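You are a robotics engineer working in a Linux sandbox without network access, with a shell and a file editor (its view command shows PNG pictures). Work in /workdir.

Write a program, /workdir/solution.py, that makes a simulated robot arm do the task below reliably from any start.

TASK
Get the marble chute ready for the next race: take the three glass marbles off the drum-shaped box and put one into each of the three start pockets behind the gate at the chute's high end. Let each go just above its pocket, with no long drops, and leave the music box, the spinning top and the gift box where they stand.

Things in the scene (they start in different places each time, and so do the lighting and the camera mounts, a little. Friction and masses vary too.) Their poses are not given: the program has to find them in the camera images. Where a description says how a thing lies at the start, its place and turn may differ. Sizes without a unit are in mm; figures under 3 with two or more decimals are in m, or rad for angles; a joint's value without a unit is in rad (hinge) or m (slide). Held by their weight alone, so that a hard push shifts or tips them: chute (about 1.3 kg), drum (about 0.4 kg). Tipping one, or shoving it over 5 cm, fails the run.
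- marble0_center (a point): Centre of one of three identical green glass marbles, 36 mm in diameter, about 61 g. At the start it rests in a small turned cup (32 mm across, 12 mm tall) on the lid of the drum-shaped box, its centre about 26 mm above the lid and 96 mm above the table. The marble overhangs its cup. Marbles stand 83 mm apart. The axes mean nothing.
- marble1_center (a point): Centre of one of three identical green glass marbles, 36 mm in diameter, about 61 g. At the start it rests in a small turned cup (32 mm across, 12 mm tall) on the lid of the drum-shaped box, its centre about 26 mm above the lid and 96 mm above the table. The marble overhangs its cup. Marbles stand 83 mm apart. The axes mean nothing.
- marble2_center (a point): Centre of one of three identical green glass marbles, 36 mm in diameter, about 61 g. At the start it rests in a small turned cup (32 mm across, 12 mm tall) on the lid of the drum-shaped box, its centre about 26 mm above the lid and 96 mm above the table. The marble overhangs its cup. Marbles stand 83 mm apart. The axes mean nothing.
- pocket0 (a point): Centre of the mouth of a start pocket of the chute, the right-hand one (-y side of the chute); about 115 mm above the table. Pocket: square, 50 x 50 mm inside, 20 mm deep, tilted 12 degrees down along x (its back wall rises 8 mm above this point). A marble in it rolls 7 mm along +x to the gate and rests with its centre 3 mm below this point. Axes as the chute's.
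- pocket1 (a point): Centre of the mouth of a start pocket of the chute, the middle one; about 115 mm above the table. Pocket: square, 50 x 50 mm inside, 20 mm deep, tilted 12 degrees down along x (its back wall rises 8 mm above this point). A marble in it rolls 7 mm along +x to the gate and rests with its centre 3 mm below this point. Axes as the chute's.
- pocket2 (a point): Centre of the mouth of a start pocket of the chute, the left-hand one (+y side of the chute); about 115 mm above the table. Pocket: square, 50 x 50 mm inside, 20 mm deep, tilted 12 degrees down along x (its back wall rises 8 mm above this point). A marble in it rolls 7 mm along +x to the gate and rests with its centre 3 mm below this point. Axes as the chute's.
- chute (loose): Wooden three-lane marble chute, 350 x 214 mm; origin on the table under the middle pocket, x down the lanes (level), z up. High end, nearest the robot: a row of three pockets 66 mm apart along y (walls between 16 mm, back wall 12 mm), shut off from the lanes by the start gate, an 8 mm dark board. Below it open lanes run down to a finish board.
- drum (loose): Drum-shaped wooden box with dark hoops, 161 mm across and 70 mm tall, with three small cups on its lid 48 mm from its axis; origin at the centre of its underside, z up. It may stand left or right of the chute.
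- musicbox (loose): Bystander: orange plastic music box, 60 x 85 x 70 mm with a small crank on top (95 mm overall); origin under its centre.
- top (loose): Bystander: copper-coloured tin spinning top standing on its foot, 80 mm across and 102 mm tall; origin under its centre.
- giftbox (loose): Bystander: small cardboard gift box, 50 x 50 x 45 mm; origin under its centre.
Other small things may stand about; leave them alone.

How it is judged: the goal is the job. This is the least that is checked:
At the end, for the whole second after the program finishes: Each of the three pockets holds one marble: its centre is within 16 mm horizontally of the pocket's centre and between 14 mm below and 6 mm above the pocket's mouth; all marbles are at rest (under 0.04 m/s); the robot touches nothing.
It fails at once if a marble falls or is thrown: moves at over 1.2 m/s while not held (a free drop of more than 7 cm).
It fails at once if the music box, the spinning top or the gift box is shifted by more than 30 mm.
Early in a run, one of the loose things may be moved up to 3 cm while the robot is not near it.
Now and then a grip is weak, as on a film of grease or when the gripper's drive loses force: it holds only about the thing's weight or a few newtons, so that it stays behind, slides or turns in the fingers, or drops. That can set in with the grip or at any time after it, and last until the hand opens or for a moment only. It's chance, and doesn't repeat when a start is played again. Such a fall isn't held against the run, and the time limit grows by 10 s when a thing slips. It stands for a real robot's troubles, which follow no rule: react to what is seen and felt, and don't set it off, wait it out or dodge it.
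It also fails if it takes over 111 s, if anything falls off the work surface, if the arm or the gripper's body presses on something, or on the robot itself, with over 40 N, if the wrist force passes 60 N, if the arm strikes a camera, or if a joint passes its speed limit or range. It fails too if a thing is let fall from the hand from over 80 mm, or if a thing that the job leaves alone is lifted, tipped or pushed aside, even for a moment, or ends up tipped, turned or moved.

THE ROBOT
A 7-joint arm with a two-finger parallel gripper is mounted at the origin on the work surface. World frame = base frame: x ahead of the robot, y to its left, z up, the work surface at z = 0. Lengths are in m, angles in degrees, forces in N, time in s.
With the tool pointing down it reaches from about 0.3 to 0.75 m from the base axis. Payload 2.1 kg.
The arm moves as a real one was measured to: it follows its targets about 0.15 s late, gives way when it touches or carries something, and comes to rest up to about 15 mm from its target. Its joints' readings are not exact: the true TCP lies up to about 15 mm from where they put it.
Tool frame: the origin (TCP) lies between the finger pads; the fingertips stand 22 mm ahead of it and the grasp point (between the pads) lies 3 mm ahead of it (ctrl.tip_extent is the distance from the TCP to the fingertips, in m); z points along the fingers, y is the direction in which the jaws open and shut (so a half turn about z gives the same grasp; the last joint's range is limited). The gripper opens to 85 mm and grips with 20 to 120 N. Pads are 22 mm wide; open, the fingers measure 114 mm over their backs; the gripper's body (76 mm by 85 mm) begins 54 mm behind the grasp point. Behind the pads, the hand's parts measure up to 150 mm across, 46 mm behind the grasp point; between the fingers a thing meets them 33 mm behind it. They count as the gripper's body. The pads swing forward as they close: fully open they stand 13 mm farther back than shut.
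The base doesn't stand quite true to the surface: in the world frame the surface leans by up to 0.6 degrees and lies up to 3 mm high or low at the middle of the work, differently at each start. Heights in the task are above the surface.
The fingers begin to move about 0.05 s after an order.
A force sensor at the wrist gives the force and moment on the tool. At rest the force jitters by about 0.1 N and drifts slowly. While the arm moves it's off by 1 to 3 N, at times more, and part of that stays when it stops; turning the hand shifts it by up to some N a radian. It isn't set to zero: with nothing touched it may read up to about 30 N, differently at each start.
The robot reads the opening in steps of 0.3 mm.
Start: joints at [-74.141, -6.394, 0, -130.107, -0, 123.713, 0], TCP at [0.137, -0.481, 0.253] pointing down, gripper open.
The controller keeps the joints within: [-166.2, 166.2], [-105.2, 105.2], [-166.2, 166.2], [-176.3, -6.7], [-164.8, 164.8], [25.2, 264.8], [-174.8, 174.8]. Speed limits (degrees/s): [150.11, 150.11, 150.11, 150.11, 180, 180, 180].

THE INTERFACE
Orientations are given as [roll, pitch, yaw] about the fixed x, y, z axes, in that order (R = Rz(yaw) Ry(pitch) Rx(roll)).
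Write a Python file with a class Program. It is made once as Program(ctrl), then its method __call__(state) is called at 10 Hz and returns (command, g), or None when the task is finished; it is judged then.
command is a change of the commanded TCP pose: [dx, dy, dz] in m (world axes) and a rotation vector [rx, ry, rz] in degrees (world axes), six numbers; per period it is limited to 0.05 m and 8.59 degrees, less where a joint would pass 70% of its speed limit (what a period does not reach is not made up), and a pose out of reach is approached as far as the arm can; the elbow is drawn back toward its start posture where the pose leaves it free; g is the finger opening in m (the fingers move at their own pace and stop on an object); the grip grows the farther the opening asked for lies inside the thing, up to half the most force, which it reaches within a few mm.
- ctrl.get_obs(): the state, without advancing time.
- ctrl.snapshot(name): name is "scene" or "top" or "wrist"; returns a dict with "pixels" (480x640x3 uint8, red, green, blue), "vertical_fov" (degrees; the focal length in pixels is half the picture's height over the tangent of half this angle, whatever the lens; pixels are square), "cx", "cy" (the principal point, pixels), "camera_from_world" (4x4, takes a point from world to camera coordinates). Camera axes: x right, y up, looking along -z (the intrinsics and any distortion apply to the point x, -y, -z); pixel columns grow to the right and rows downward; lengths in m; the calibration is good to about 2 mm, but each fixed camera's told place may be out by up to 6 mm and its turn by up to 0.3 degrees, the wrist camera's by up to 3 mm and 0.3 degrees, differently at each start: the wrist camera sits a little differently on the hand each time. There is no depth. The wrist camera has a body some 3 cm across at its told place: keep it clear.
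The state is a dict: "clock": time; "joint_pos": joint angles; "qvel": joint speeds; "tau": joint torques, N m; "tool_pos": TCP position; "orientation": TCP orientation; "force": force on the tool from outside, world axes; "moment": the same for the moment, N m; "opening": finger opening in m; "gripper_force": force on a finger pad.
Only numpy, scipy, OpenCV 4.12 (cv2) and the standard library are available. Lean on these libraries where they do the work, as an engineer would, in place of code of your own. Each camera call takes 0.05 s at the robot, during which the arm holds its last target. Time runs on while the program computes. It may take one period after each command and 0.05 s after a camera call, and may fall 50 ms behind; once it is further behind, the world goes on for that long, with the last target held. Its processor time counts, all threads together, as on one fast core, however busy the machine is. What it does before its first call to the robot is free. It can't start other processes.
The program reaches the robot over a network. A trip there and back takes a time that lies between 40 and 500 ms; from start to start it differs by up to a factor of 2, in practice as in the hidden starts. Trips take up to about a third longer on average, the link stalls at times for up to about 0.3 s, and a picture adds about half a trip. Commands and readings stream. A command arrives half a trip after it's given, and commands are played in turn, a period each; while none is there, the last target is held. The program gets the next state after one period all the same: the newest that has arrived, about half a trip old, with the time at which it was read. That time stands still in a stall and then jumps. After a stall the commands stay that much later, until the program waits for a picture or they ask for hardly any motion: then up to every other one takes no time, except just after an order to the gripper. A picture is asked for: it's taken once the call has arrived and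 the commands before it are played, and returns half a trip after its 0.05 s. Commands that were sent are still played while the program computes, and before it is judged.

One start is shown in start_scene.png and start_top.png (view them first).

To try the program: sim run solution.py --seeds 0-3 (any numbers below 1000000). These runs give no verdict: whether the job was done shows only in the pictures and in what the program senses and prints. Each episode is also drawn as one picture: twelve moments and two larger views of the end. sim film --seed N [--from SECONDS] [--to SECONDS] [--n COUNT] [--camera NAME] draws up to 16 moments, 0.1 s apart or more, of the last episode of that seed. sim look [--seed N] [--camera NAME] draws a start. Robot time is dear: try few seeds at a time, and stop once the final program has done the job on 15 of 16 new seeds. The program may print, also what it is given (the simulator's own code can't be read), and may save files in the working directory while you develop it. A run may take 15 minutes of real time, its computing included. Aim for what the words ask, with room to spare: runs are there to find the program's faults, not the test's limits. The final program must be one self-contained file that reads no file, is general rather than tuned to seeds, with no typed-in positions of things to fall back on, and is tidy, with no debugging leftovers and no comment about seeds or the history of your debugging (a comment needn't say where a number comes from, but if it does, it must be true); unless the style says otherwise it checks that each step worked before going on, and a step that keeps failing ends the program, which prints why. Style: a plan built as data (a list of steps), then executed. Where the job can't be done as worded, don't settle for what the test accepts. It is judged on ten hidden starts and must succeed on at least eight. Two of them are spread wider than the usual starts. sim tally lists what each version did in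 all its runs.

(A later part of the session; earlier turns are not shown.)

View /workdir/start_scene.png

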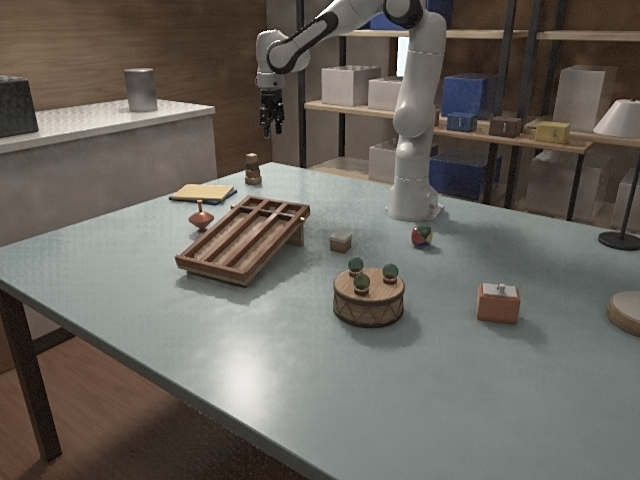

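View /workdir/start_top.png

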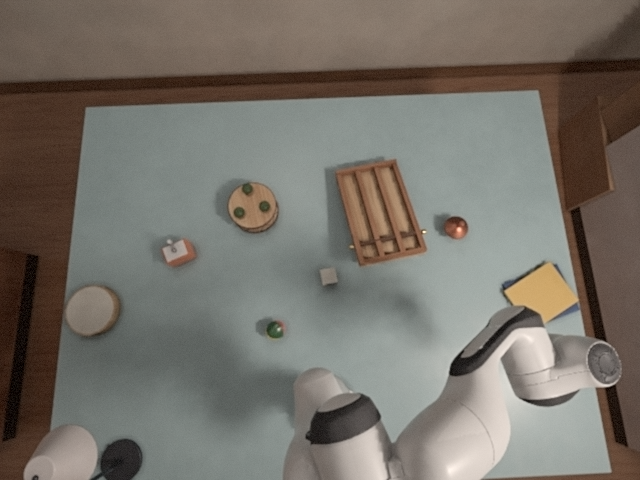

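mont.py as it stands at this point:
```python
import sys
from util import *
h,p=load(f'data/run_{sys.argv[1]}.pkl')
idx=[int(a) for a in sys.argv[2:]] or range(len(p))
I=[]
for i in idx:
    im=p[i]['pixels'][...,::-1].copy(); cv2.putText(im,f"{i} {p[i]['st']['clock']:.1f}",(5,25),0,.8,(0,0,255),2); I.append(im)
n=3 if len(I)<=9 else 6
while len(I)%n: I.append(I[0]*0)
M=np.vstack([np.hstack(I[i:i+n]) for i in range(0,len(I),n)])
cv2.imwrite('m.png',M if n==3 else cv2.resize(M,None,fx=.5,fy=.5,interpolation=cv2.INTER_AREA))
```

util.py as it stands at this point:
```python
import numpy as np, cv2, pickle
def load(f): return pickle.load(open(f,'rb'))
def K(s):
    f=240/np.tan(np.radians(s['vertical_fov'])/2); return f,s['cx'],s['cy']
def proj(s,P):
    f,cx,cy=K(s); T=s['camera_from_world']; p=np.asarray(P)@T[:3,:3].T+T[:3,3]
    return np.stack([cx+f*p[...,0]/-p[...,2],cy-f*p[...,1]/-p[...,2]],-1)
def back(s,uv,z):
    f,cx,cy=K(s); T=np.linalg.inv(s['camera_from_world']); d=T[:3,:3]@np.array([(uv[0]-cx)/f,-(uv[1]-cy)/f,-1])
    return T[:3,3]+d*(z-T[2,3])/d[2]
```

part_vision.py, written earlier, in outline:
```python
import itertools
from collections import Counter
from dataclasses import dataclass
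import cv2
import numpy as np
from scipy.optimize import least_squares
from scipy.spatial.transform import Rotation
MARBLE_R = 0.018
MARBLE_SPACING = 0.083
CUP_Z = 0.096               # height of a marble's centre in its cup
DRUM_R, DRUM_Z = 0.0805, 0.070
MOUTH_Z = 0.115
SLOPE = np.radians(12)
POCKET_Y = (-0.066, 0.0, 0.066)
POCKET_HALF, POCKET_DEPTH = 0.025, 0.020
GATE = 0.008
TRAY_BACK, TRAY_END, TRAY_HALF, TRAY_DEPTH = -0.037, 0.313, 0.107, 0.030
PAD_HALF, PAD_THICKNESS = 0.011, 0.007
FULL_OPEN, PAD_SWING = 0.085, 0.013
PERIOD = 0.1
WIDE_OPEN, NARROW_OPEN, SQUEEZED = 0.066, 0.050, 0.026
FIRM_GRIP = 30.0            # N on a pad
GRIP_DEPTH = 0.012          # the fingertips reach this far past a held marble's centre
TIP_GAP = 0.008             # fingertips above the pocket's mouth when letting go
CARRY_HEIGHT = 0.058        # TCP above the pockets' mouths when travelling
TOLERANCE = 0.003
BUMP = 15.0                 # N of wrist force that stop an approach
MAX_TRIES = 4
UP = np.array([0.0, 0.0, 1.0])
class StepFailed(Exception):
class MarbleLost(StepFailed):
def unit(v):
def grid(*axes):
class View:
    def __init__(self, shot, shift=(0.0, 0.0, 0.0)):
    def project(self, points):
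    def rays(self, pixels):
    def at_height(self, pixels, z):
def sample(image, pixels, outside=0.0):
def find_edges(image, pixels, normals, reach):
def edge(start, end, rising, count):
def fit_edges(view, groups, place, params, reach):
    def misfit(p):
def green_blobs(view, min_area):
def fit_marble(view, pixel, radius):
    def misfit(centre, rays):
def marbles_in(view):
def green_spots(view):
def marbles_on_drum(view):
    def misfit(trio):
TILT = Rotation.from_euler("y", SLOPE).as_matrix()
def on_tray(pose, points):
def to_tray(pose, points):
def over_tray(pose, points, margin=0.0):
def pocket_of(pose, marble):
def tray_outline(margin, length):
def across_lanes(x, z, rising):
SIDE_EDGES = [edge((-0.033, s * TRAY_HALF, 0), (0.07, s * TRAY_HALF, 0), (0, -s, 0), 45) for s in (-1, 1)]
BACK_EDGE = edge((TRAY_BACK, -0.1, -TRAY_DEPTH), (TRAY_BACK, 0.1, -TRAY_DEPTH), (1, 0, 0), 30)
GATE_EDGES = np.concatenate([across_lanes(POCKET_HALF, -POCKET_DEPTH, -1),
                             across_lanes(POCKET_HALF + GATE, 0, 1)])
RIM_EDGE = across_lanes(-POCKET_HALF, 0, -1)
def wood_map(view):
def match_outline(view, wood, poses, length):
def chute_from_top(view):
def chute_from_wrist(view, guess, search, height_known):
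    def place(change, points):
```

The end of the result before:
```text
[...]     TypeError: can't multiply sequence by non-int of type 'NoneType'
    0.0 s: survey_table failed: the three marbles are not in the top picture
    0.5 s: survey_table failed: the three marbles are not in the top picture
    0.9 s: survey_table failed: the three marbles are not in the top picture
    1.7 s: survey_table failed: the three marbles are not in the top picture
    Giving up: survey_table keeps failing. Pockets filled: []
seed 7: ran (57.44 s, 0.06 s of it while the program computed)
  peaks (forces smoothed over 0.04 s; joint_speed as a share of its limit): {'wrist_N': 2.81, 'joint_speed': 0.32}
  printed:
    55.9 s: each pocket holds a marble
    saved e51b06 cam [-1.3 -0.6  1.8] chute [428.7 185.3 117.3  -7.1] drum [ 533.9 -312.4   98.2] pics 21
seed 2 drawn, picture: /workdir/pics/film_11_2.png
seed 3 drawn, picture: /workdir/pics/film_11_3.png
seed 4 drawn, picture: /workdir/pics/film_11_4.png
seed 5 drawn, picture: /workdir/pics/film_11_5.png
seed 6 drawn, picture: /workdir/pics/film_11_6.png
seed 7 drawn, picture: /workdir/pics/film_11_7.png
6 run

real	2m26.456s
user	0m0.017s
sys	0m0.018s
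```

```bash
cd /workdir; ls -lt data/*.pkl | head -8; cat data/run_4a3749.log; cat data/run_ccd68a.log; python mont.py 4a3749; cp m.png m2.png; for f in data/run_*.log; do echo $f $(wc -l <$f); done
```

View /workdir/m2.png

```text
-rw-r--r-- 1 agent agent 19645500 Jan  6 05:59 data/run_e51b06.pkl
-rw-r--r-- 1 agent agent 17731983 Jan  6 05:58 data/run_4a3749.pkl
-rw-r--r-- 1 agent agent 17788152 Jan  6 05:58 data/run_e8261e.pkl
-rw-r--r-- 1 agent agent 20548809 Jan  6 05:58 data/run_ccd68a.pkl
-rw-r--r-- 1 agent agent  3692885 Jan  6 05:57 data/run_d37414.pkl
-rw-r--r-- 1 agent agent  7426067 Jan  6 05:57 data/run_f28ed3.pkl
-rw-r--r-- 1 agent agent 23328938 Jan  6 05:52 data/run_b27cc9.pkl
-rw-r--r-- 1 agent agent 23292349 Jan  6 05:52 data/run_27e864.pkl
0.0 >> survey_table 0 0 set()
0.0 >> calibrate_wrist_camera 0 1 set()
0.6 >> survey_chute 0 2 set()
5.4 >> survey_drum 0 3 set()
8.4 >> sight_marble 1 4 set()
11.1 >> surround_marble 1 5 set()
13.3 grasp err [3.  4.2 0.1]
14.7 grasp err [ 1.1 -0.7  0. ]
14.7 >> grip 1 7 set()
15.4 >> lift 1 7 set()
16.3 >> sight_marble 1 7 set()
18.8 >> surround_marble 1 8 set()
21.0 grasp err [ 2.6  3.5 -0.3]
22.6 grasp err [ 1.1 -0.  -0.4]
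22.6 >> grip 1 10 set()
23.2 >> lift 1 10 set()
24.0 >> carry 1 10 set()
26.6 >> lower_to_pocket 1 10 set()
27.8 aim [ 6 15 23  2  0] held [1.  0.1 8.7] err [ -0.9   4.4 -28.4]
29.7 >> carry 1 12 set()
31.1 >> lower_to_pocket 1 12 set()
32.3 aim [15  0  3 22  0] held [0.8 0.  8.4] err [ -6.4   4.7 -27.9]
34.2 >> carry 1 14 set()
35.6 >> lower_to_pocket 1 14 set()
36.7 aim [ 1 28 17  6  0] held [0.8 0.1 8.4] err [ -4.2   8.4 -28.1]
38.7 aim [ 1 24 17  3  0] held [1.  0.1 8.6] err [  0.9   7.4 -14.9]
40.4 aim [ 1 23 18  2  1] held [1.1 0.1 8.6] err [ 3.1  5.3 -8.9]
42.0 >> carry 1 18 set()
43.3 >> lower_to_pocket 1 18 set()
0.0 >> survey_table 0 0 set()
0.0 >> calibrate_wrist_camera 0 1 set()
0.6 >> survey_chute 0 2 set()
4.6 >> survey_drum 0 3 set()
7.2 >> sight_marble 1 4 set()
9.4 >> surround_marble 1 5 set()
11.6 grasp err [-0.3  5.   1.7]
13.0 grasp err [1.  0.7 1.8]
13.0 >> grip 1 7 set()
13.6 >> lift 1 7 set()
14.6 >> carry 1 7 set()
16.8 >> lower_to_pocket 1 7 set()
17.9 aim [23  0 30 25 24] held [0.1 0.2 5.4] err [ -3.1   6.  -28.7]
19.8 aim [20  0 29  8 25] held [0.8 0.  6.1] err [ 1.7 -1.9 -1.4]
19.8 >> release 1 9 set()
20.2 >> check_pockets 1 9 set()
22.5 >> sight_marble 2 10 {0}
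25.1 >> surround_marble 2 11 {0}
27.4 grasp err [-0.6  3.6  2.2]
28.8 grasp err [0.2 0.9 2.4]
28.8 >> grip 2 13 {0}
29.4 >> lift 2 13 {0}
30.3 >> carry 2 13 {0}
32.4 >> lower_to_pocket 2 13 {0}
33.5 aim [30 36 30 15 26] held [0.  0.  5.4] err [  4.3   2.5 -29.7]
35.5 aim [25 29 30  3 26] held [0.2 0.  5.7] err [ 0.9 -0.7  0.1]
35.5 >> release 2 15 {0}
36.0 >> check_pockets 2 15 {0}
38.2 >> sight_marble 3 16 {0, 1}
41.0 >> surround_marble 3 17 {0, 1}
43.2 grasp err [-0.1  2.6  1.4]
43.2 >> grip 3 18 {0, 1}
43.9 >> lift 3 18 {0, 1}
44.7 >> carry 3 18 {0, 1}
46.7 >> lower_to_pocket 3 18 {0, 1}
47.9 aim [ 0 28 30  7 30] held [-1.5  0.2  5.3] err [  3.    4.8 -28.7]
49.8 aim [ 0 19 28  3 27] held [-1.7  0.3  4.9] err [ 6.8 -1.4 -1.3]
51.3 aim [ 0 20 28  5 26] held [-1.   0.1  5.9] err [-1.8 -1.2  0.1]
51.3 >> release 3 21 {0, 1}
51.8 >> check_pockets 3 21 {0, 1}
54.0 >> count_marbles 3 22 {0, 1, 2}
data/run_4a3749.log 29
data/run_ccd68a.log 41
data/run_d37414.log 1
data/run_e51b06.log 40
data/run_e8261e.log 38
data/run_f28ed3.log 4
```

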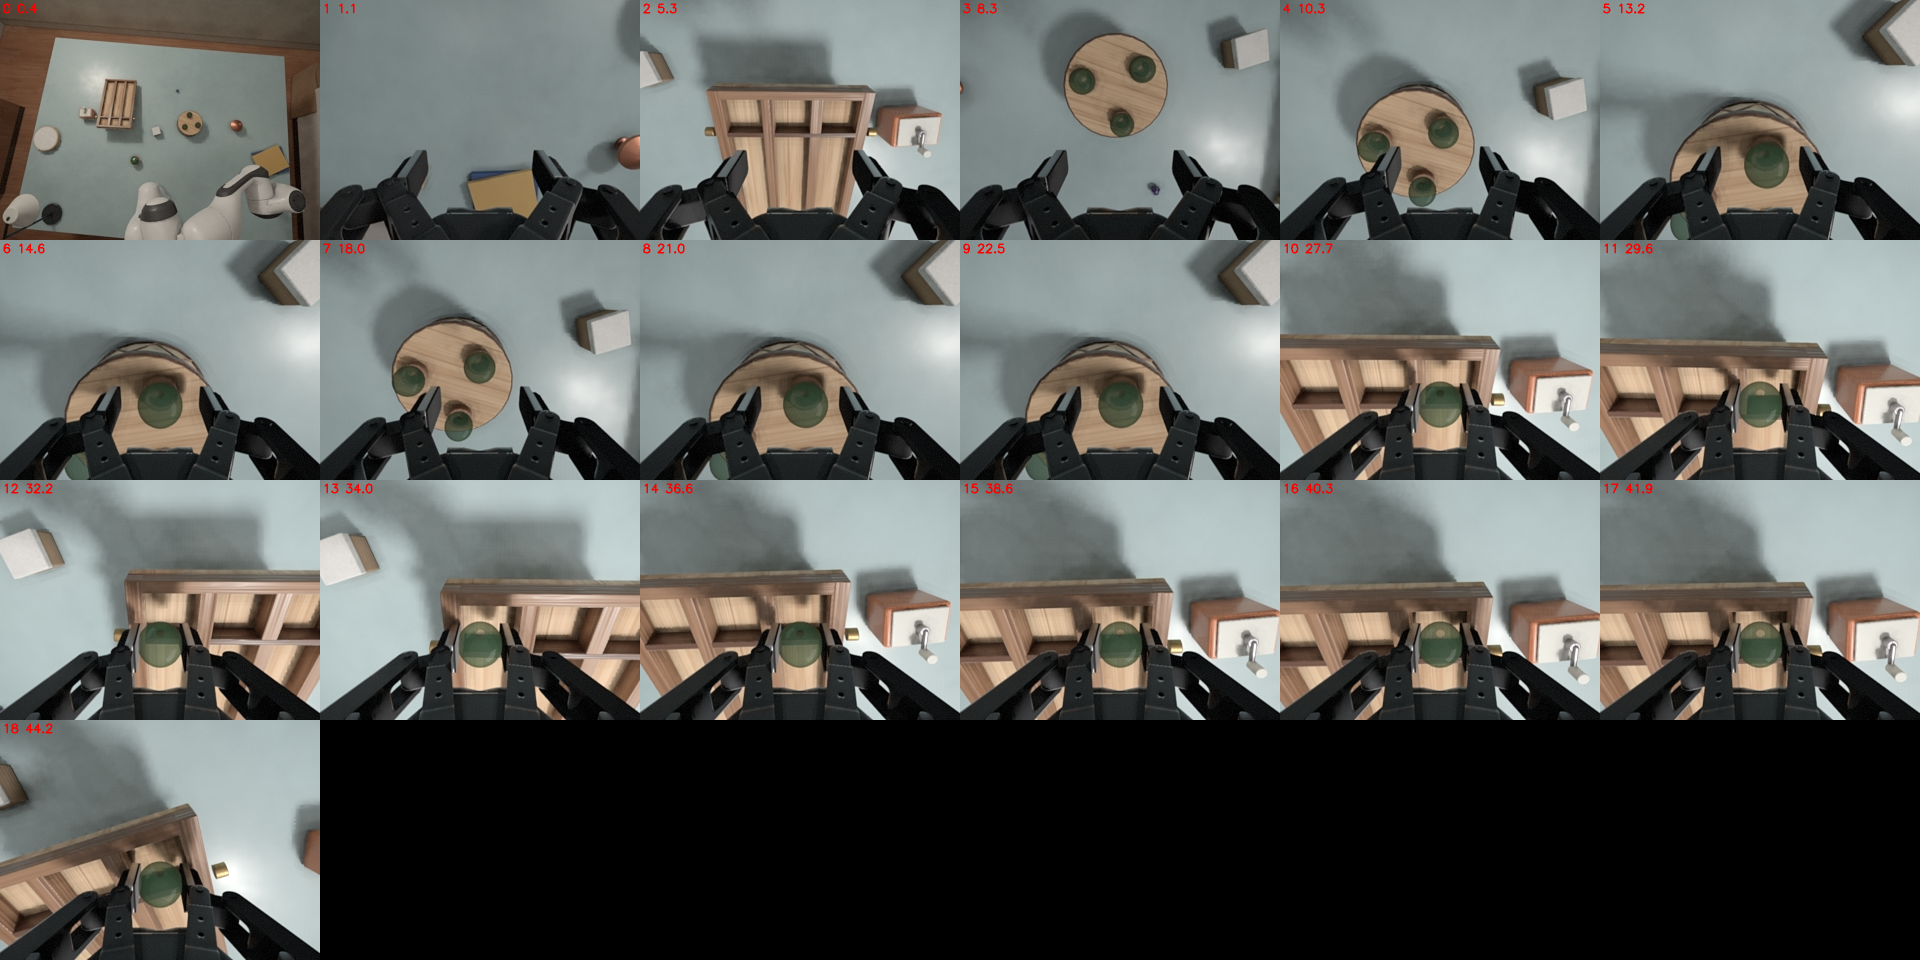

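```bash
cd /workdir; cat > t4.py <<'E'
from util import load
from part_vision import *
o=[]
for f,i in (('4a3749',2),('4a3749',10),('f28ed3',4),('d37414',0)):
    s=load(f'data/run_{f}.pkl')[1][i]; v=View(s)
    g=lambda a:cv2.cvtColor(np.clip(a,0,255).astype(np.uint8),cv2.COLOR_GRAY2BGR)
    o.append(np.hstack([s['pixels'][...,::-1],g(80+v.warmth*250),g(v.green*800)]))
    print(green_blobs(v,10))
cv2.imwrite('m.png',np.vstack(o))
E
python t4.py
```

View /workdir/m.png

```text
[]
[(array([284.5, 310. ]), 3.3542017936706543), (array([324.81069946, 325.00253296]), 44.46013641357422)]
[(array([291.5, 250. ]), 21.708393096923828), (array([350.5, 169.5]), 12.349188804626465), (array([388. , 153.5]), 5.4084272384643555), (array([365.5  , 163.875]), 20.18092155456543), (array([243.91096497, 142.91096497]), 26.298473358154297)]
[(array([264.14233398, 334.22991943]), 8.332621574401855)]
```

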